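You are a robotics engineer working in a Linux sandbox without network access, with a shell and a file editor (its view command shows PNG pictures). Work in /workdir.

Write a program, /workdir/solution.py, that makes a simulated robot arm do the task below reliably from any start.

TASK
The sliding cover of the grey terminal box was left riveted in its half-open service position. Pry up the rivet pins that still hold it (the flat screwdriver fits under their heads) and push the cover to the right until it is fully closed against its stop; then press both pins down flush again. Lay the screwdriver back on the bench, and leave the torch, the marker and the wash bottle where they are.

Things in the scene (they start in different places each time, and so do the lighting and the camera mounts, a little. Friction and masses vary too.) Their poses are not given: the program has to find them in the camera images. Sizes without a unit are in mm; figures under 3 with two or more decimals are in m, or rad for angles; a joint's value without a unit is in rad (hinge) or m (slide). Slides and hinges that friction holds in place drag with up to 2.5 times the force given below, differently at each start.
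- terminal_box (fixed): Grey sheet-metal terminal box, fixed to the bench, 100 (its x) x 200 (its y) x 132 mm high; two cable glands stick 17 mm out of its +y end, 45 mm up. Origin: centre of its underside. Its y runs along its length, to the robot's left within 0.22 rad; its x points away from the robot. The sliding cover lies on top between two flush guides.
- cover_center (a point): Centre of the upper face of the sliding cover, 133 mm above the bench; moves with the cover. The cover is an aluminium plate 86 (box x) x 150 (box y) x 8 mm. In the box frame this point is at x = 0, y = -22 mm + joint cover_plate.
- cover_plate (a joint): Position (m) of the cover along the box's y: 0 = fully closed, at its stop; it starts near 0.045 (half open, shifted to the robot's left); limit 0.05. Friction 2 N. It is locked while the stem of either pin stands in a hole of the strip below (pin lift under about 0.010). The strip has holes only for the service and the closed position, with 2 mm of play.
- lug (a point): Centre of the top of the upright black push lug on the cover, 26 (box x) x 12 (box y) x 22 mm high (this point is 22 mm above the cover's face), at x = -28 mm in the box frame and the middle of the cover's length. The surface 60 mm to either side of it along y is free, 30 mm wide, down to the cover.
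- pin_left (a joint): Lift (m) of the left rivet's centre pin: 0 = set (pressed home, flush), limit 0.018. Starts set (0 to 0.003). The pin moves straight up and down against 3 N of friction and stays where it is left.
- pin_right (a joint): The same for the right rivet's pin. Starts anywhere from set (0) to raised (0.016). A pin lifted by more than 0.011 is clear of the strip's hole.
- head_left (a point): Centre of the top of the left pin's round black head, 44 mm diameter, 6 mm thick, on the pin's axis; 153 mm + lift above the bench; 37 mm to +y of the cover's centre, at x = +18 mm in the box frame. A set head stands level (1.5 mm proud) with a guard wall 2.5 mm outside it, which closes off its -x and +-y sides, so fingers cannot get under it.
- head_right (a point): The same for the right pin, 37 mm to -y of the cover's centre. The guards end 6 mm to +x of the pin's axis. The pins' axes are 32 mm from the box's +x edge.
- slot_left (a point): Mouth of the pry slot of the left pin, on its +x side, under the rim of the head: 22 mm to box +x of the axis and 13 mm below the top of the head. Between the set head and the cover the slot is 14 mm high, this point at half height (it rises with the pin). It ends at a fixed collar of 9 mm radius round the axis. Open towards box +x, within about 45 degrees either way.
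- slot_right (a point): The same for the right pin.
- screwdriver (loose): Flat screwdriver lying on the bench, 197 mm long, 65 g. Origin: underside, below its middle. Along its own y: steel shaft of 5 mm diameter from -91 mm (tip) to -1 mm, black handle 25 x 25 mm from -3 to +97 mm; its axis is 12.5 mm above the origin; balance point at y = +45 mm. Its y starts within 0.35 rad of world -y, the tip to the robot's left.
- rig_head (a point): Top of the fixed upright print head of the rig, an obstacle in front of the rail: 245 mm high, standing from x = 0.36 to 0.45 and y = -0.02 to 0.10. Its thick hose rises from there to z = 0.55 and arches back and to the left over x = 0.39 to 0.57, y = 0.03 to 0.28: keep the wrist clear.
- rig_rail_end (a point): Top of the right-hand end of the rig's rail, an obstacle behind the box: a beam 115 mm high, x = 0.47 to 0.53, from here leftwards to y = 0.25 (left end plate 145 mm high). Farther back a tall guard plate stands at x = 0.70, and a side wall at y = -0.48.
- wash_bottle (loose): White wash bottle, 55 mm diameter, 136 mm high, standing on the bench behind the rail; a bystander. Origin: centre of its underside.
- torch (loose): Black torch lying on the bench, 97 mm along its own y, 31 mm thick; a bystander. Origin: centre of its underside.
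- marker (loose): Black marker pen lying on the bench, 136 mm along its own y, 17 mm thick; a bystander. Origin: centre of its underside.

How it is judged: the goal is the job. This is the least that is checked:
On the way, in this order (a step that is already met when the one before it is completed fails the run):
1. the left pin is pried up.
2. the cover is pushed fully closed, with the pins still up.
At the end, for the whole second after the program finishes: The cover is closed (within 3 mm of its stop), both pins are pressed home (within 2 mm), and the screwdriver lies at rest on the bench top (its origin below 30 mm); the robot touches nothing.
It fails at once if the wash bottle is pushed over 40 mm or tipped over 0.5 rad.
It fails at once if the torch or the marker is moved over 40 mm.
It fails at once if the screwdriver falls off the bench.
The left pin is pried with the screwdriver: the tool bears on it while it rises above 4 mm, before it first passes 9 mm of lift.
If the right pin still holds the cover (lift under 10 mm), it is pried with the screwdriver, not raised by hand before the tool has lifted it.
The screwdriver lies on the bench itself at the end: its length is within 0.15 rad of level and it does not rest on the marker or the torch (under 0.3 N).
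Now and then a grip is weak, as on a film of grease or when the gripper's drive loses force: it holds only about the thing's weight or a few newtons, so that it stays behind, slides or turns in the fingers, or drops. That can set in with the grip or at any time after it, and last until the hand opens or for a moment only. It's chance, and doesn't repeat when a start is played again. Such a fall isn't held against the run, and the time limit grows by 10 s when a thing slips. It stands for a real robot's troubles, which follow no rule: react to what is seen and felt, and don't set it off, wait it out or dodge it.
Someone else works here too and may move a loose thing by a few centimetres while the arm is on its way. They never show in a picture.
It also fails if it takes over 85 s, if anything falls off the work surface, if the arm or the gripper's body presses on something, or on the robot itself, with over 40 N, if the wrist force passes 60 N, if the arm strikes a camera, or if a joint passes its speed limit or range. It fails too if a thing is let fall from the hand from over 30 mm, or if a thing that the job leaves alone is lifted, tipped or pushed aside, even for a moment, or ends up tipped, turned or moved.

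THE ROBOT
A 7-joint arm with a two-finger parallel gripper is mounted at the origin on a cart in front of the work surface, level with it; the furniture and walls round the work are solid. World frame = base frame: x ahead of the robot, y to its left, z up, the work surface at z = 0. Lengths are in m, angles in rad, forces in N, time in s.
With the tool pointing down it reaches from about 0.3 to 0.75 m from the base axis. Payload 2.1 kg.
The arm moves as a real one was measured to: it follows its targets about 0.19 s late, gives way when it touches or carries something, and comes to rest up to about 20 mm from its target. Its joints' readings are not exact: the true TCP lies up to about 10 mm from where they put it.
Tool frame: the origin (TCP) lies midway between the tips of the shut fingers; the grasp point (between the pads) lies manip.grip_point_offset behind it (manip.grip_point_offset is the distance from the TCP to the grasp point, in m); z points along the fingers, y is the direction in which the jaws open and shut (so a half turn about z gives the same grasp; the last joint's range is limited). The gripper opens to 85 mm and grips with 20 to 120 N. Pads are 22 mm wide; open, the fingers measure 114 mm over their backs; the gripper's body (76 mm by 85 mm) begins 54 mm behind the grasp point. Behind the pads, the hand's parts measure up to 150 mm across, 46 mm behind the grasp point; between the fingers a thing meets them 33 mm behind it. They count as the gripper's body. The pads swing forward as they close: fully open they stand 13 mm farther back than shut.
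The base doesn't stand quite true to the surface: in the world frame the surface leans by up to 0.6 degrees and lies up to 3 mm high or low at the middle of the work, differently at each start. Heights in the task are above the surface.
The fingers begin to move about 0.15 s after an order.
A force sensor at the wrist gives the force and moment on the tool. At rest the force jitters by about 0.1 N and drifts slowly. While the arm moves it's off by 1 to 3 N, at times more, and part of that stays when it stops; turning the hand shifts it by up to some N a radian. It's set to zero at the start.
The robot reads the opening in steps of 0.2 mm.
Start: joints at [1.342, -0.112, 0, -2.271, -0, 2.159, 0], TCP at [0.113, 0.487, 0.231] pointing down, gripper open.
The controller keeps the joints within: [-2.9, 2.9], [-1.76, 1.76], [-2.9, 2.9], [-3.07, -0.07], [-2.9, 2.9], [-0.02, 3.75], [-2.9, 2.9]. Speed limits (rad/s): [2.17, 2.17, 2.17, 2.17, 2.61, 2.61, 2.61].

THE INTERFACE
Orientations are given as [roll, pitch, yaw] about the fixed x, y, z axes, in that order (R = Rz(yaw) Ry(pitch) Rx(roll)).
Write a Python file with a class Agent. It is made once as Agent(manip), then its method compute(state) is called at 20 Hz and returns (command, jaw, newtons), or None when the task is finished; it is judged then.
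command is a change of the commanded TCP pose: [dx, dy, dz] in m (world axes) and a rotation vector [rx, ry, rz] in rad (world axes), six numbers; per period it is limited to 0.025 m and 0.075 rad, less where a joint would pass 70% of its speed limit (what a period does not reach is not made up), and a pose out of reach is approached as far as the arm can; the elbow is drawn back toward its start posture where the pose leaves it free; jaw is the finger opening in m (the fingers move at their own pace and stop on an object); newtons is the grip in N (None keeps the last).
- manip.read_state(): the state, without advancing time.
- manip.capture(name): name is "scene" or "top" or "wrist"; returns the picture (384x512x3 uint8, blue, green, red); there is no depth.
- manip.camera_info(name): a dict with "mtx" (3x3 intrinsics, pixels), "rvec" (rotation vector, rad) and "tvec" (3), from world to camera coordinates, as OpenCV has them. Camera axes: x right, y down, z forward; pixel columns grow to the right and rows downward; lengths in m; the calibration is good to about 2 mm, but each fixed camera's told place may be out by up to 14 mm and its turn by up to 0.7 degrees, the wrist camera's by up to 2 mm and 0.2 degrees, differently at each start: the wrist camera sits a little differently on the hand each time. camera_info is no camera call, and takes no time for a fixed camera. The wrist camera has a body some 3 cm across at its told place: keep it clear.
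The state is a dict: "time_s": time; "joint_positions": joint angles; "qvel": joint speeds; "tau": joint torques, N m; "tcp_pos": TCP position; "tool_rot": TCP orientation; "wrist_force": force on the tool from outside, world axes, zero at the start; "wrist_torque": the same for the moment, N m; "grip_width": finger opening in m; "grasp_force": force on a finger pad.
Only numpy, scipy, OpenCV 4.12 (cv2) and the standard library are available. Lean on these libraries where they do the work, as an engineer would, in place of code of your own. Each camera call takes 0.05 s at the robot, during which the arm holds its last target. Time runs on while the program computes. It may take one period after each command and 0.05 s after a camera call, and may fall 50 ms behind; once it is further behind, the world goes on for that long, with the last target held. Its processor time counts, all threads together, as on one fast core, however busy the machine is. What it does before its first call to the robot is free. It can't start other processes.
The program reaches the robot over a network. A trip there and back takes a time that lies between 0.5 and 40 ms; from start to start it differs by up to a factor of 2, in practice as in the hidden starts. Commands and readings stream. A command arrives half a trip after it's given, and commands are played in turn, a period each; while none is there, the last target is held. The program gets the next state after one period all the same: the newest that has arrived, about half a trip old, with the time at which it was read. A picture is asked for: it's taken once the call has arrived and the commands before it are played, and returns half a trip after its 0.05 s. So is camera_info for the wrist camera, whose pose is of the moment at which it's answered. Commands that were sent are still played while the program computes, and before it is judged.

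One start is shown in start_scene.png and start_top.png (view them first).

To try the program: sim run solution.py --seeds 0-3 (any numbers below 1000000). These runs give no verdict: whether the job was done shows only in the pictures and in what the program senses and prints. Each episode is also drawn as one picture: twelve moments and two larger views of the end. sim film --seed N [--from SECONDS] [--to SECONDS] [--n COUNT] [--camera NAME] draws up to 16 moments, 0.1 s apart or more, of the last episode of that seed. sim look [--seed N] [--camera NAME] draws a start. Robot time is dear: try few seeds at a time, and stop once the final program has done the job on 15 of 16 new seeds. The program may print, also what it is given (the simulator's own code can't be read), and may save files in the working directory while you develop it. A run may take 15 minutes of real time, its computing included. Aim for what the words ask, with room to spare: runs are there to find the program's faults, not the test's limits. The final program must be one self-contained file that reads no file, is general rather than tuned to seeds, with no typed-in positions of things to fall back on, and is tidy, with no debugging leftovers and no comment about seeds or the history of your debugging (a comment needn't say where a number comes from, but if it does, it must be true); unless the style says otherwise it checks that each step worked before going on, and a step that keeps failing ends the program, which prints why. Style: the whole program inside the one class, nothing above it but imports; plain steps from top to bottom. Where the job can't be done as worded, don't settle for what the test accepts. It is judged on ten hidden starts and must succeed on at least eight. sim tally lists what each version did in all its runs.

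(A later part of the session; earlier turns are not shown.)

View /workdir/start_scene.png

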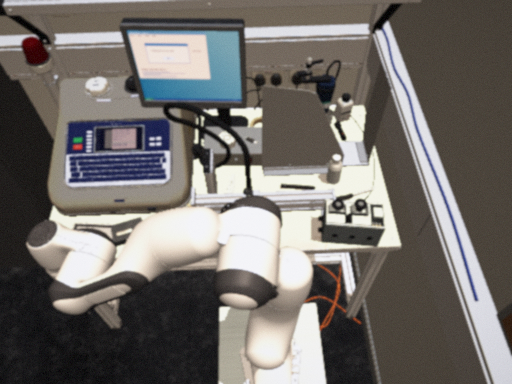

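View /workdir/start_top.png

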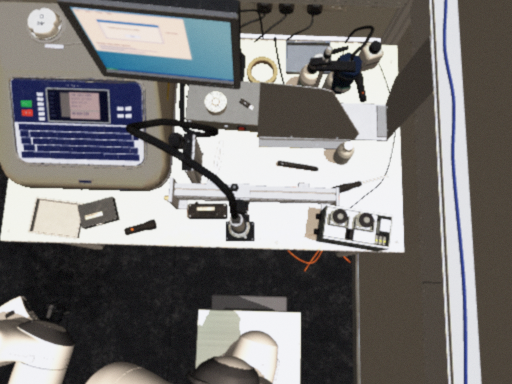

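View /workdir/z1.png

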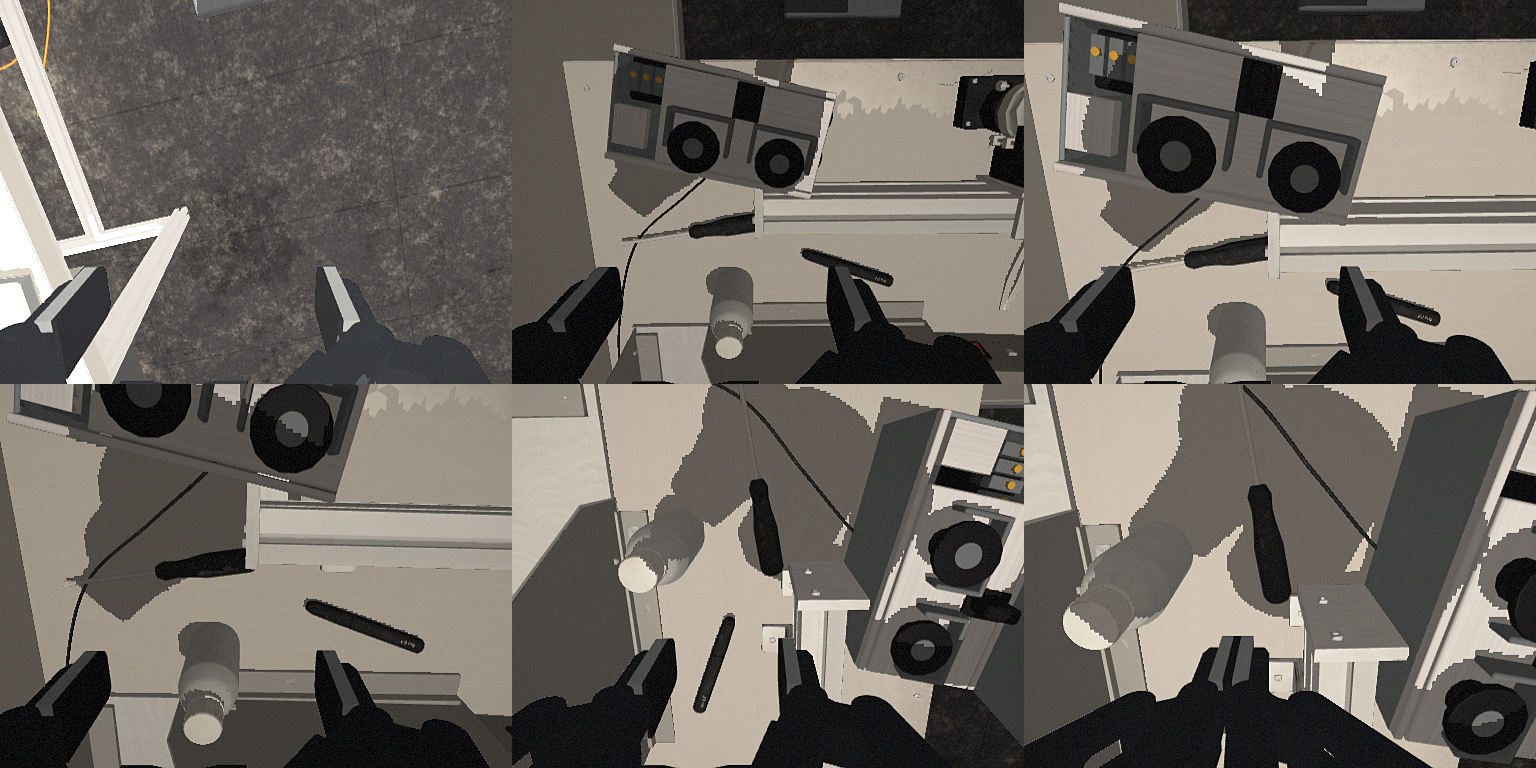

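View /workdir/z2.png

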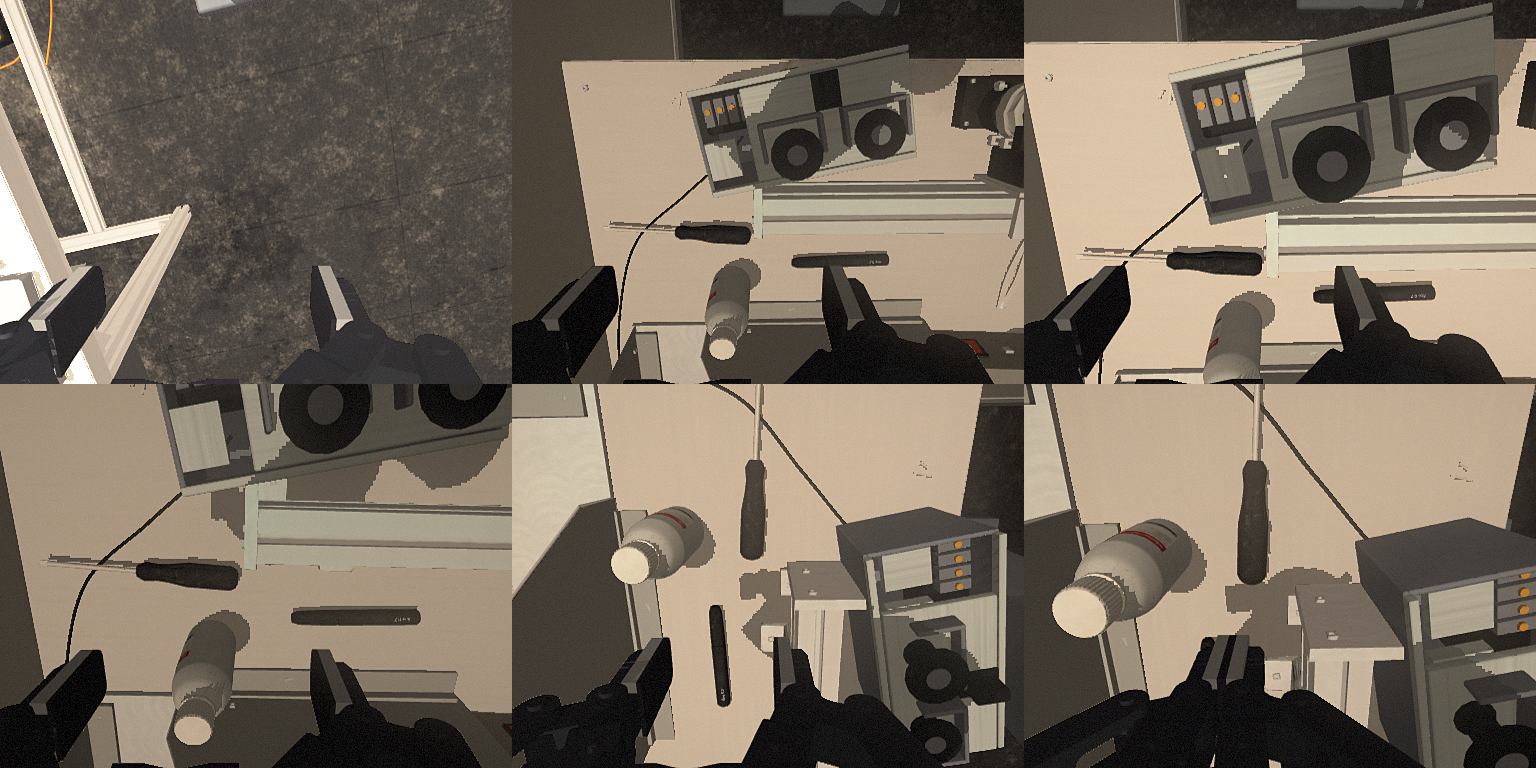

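```bash
cd /workdir; for s in $(seq 15 42); do sim look --seed $s --camera top >/dev/null; done; ls pics | wc -l
cat > dev/v2.py <<'E'
import pickle,glob,numpy as np,cv2
np.set_printoptions(precision=3,suppress=True,linewidth=200)
log,pics=pickle.load(open(sorted(glob.glob('data/e1_*'))[0],'rb'))
for st,p,r in log[100:330:8]: print(round(st['time_s'],2),st['wrist_force'],st['wrist_torque'])
print(log[-1][0])
n,ref,c,st=pics[0]
K=c['mtx'];R=cv2.Rodrigues(c['rvec'])[0];t=c['tvec']
sift=cv2.SIFT_create(); k0,d0=sift.detectAndCompute(ref,None)
out=[]
for i in range(4,44):
    im=cv2.imread(f'pics/look_{i}.png'); k,d=sift.detectAndCompute(im,None)
    m=[a for a,b in cv2.BFMatcher().knnMatch(d,d0,k=2) if a.distance<.75*b.distance]
    H,_=cv2.findHomography(np.float32([k[a.queryIdx].pt for a in m]),np.float32([k0[a.trainIdx].pt for a in m]),cv2.RANSAC,2)
    cv2.imwrite(f'data/top_{i}.png',cv2.warpPerspective(im,H,(512,384)))
    s=0.00125
    A=np.array([[0,-s,0.72],[-s,0,-0.2],[0,0,0.0125]]); G=K@(R@A+np.outer(t,[0,0,1]))
    o=cv2.warpPerspective(im,np.linalg.inv(H)@G,(240,180),flags=cv2.WARP_INVERSE_MAP|cv2.INTER_CUBIC)
    for v in (16,56,96,136,176): o[v,::4]=(0,0,255)
    for u in range(0,240,40): o[::4,u]=(0,0,255)
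    cv2.putText(o,str(i-1),(2,12),0,.45,(255,0,0))
    out.append(o)
cv2.imwrite('z1.png',np.vstack([np.hstack(out[i*8:i*8+8]) for i in range(5)]))
E
python3 dev/v2.py
```

View /workdir/z1.png

View /workdir/pics/film_3_0.png

```text
45
5.28 [ 0.351 -0.862 -0.186] [-0.03   0.092 -0.005]
5.81 [ 0.309 -0.215  0.039] [-0.002  0.099 -0.002]
6.21 [ 0.126 -1.16   0.144] [-0.029  0.073 -0.006]
6.61 [ 0.338 -0.674 -0.966] [-0.028  0.053 -0.007]
7.01 [ 0.152 -0.457 -0.216] [-0.012  0.074  0.   ]
7.41 [ 0.288 -0.486 -0.19 ] [-0.026  0.063 -0.012]
7.93 [ 0.679 -0.366 -0.314] [-0.047  0.066 -0.008]
8.33 [ 0.356 -1.403  0.622] [-0.012  0.11  -0.004]
8.73 [ 1.542 -0.356 -0.031] [-0.002  0.051 -0.005]
9.13 [ 0.179 -0.846 -0.07 ] [-0.02   0.131 -0.002]
9.53 [ 0.606 -0.776 -0.317] [-0.015  0.125 -0.007]
10.06 [ 0.454 -0.683 -0.041] [-0.026  0.129 -0.001]
10.46 [ 0.55  -0.279 -0.436] [-0.006  0.123 -0.001]
10.86 [ 0.309 -0.475  0.246] [-0.001  0.125 -0.003]
11.26 [ 0.205 -0.745 -0.404] [-0.03   0.139 -0.001]
11.66 [ 0.393 -0.562  0.075] [-0.013  0.133 -0.006]
12.06 [ 0.714 -0.516 -0.471] [-0.029  0.125 -0.012]
12.46 [ 0.349 -0.368 -0.272] [-0.019  0.121 -0.009]
12.86 [ 0.553 -0.761 -0.064] [-0.04  0.12 -0.  ]
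13.26 [ 0.301 -0.818 -0.426] [-0.049  0.127 -0.   ]
13.66 [ 0.3   -0.783 -0.13 ] [-0.053  0.131 -0.006]
14.06 [ 0.347 -0.311 -0.119] [-0.027  0.122 -0.005]
14.46 [ 0.519 -0.886 -0.281] [-0.05   0.12  -0.009]
14.86 [ 0.466 -0.707 -0.225] [-0.044  0.118 -0.012]
15.26 [ 0.481 -0.659 -0.092] [-0.042  0.122 -0.01 ]
15.66 [ 1.301 -0.576 -0.669] [-0.034  0.106 -0.016]
16.06 [ 0.653 -0.559 -0.123] [-0.036  0.13  -0.009]
16.46 [ 0.382 -0.562 -0.105] [-0.037  0.135 -0.006]
16.86 [ 0.432 -0.458 -0.186] [-0.036  0.127 -0.003]
{'time_s': 22.6833, 'joint_positions': array([-0.528,  0.39 ,  0.048, -1.767, -0.01 ,  2.127, -2.032]), 'qvel': array([ 0.012, -0.001, -0.012, -0.001,  0.   , -0.   , -0.002]), 'tau': array([  0.559, -43.738,   0.143,  22.804,   0.49 ,   3.502,  -0.469]), 'tcp_pos': array([ 0.568, -0.297,  0.168]), 'tool_rot': array([-3.119, -0.022,  1.554]), 'wrist_force': array([-0.281,  0.201, -0.2  ]), 'wrist_torque': array([-0.103, -0.018, -0.001]), 'grasp_force': 0.0, 'grip_width': 0.0}
```

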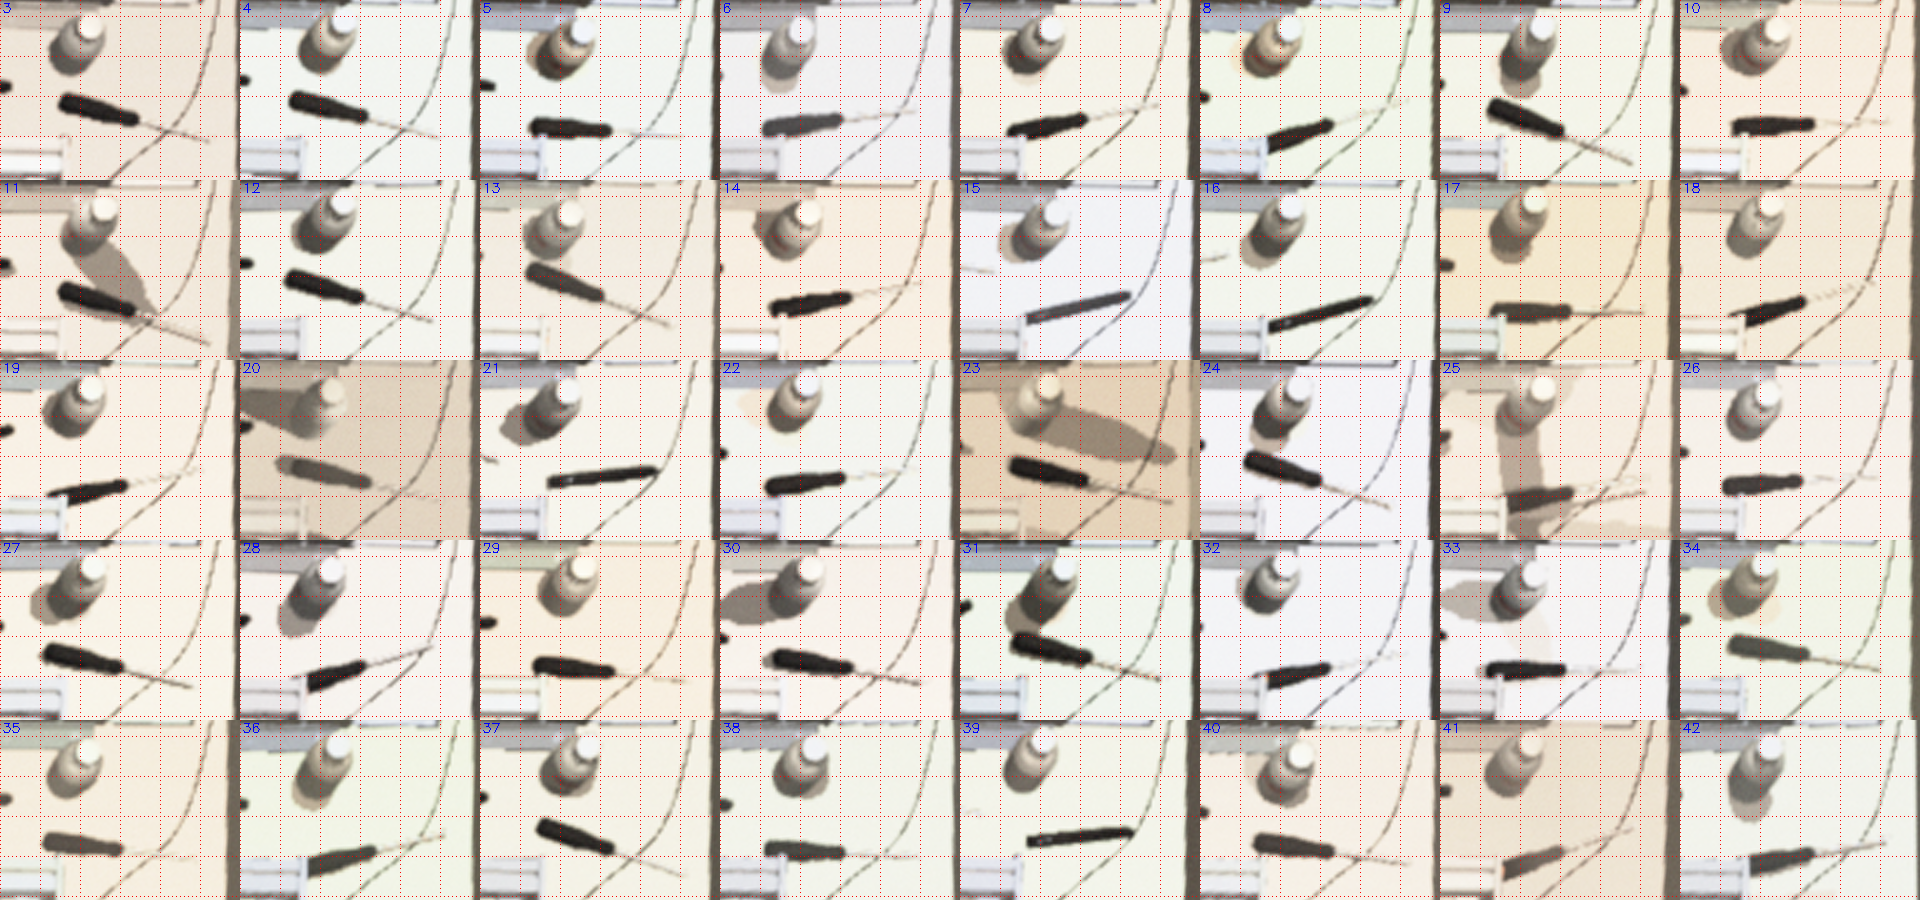

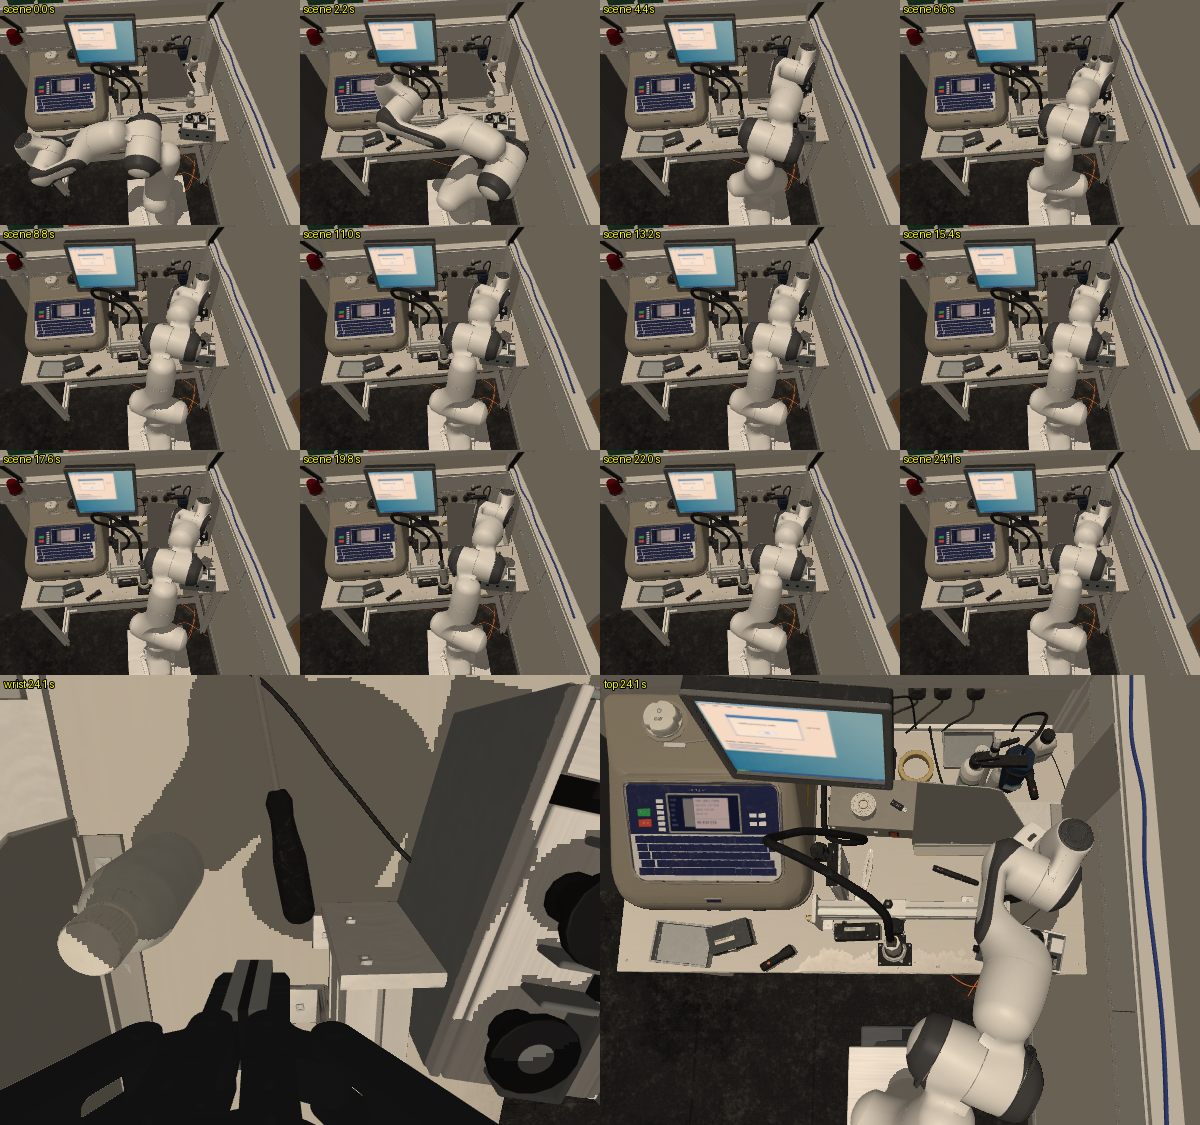

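```bash
cd /workdir; for s in $(seq 43 90); do sim look --seed $s --camera top >/dev/null; done
cat > dev/v2.py <<'E'
import pickle,glob,numpy as np,cv2
log,pics=pickle.load(open(sorted(glob.glob('data/e1_*'))[0],'rb'))
n,ref,c,st=pics[0]
K=c['mtx'];R=cv2.Rodrigues(c['rvec'])[0];t=c['tvec']
sift=cv2.SIFT_create(); k0,d0=sift.detectAndCompute(ref,None)
out=[];small=[];views=[]
for i in range(4,92):
    im=cv2.imread(f'pics/look_{i}.png'); k,d=sift.detectAndCompute(im,None)
    m=[a for a,b in cv2.BFMatcher().knnMatch(d,d0,k=2) if a.distance<.75*b.distance]
    H,_=cv2.findHomography(np.float32([k[a.queryIdx].pt for a in m]),np.float32([k0[a.trainIdx].pt for a in m]),cv2.RANSAC,2)
    views.append((i-1,im,np.linalg.inv(H)@K@np.c_[R,t]))
    s=0.0025
    A=np.array([[0,-s,0.72],[-s,0,0.1],[0,0,0.0125]]); G=K@(R@A+np.outer(t,[0,0,1]))
    o=cv2.warpPerspective(im,np.linalg.inv(H)@G,(236,110),flags=cv2.WARP_INVERSE_MAP|cv2.INTER_CUBIC)
    cv2.putText(o,str(i-1),(2,12),0,.45,(255,0,0))
    small.append(o)
    if i-1 in (15,16,21,39):
        s=0.00075
        A=np.array([[0,-s,0.75],[-s,0,0.15],[0,0,0.0125]]); G=K@(R@A+np.outer(t,[0,0,1]))
        o=cv2.warpPerspective(im,np.linalg.inv(H)@G,(860,560),flags=cv2.WARP_INVERSE_MAP|cv2.INTER_CUBIC)
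        for v in np.arange(0,.42,.05): o[int(v/s),::4]=(0,0,255); cv2.putText(o,f'{.75-v:.2f}',(2,int(v/s)),0,.4,(0,0,255))
        for u in np.arange(0,.64,.05): o[::4,int(u/s)]=(0,0,255); cv2.putText(o,f'{.15-u:.2f}',(int(u/s),12),0,.4,(0,0,255))
        out.append(o)
pickle.dump(views,open('data/tops.pkl','wb'))
cv2.imwrite('z1.png',np.vstack([np.hstack(out[i*2:i*2+2]) for i in range(2)]))
cv2.imwrite('z2.png',np.vstack([np.hstack(small[i*8:i*8+8]) for i in range(11)]))
E
python3 dev/v2.py
```

View /workdir/z1.png

View /workdir/z2.png

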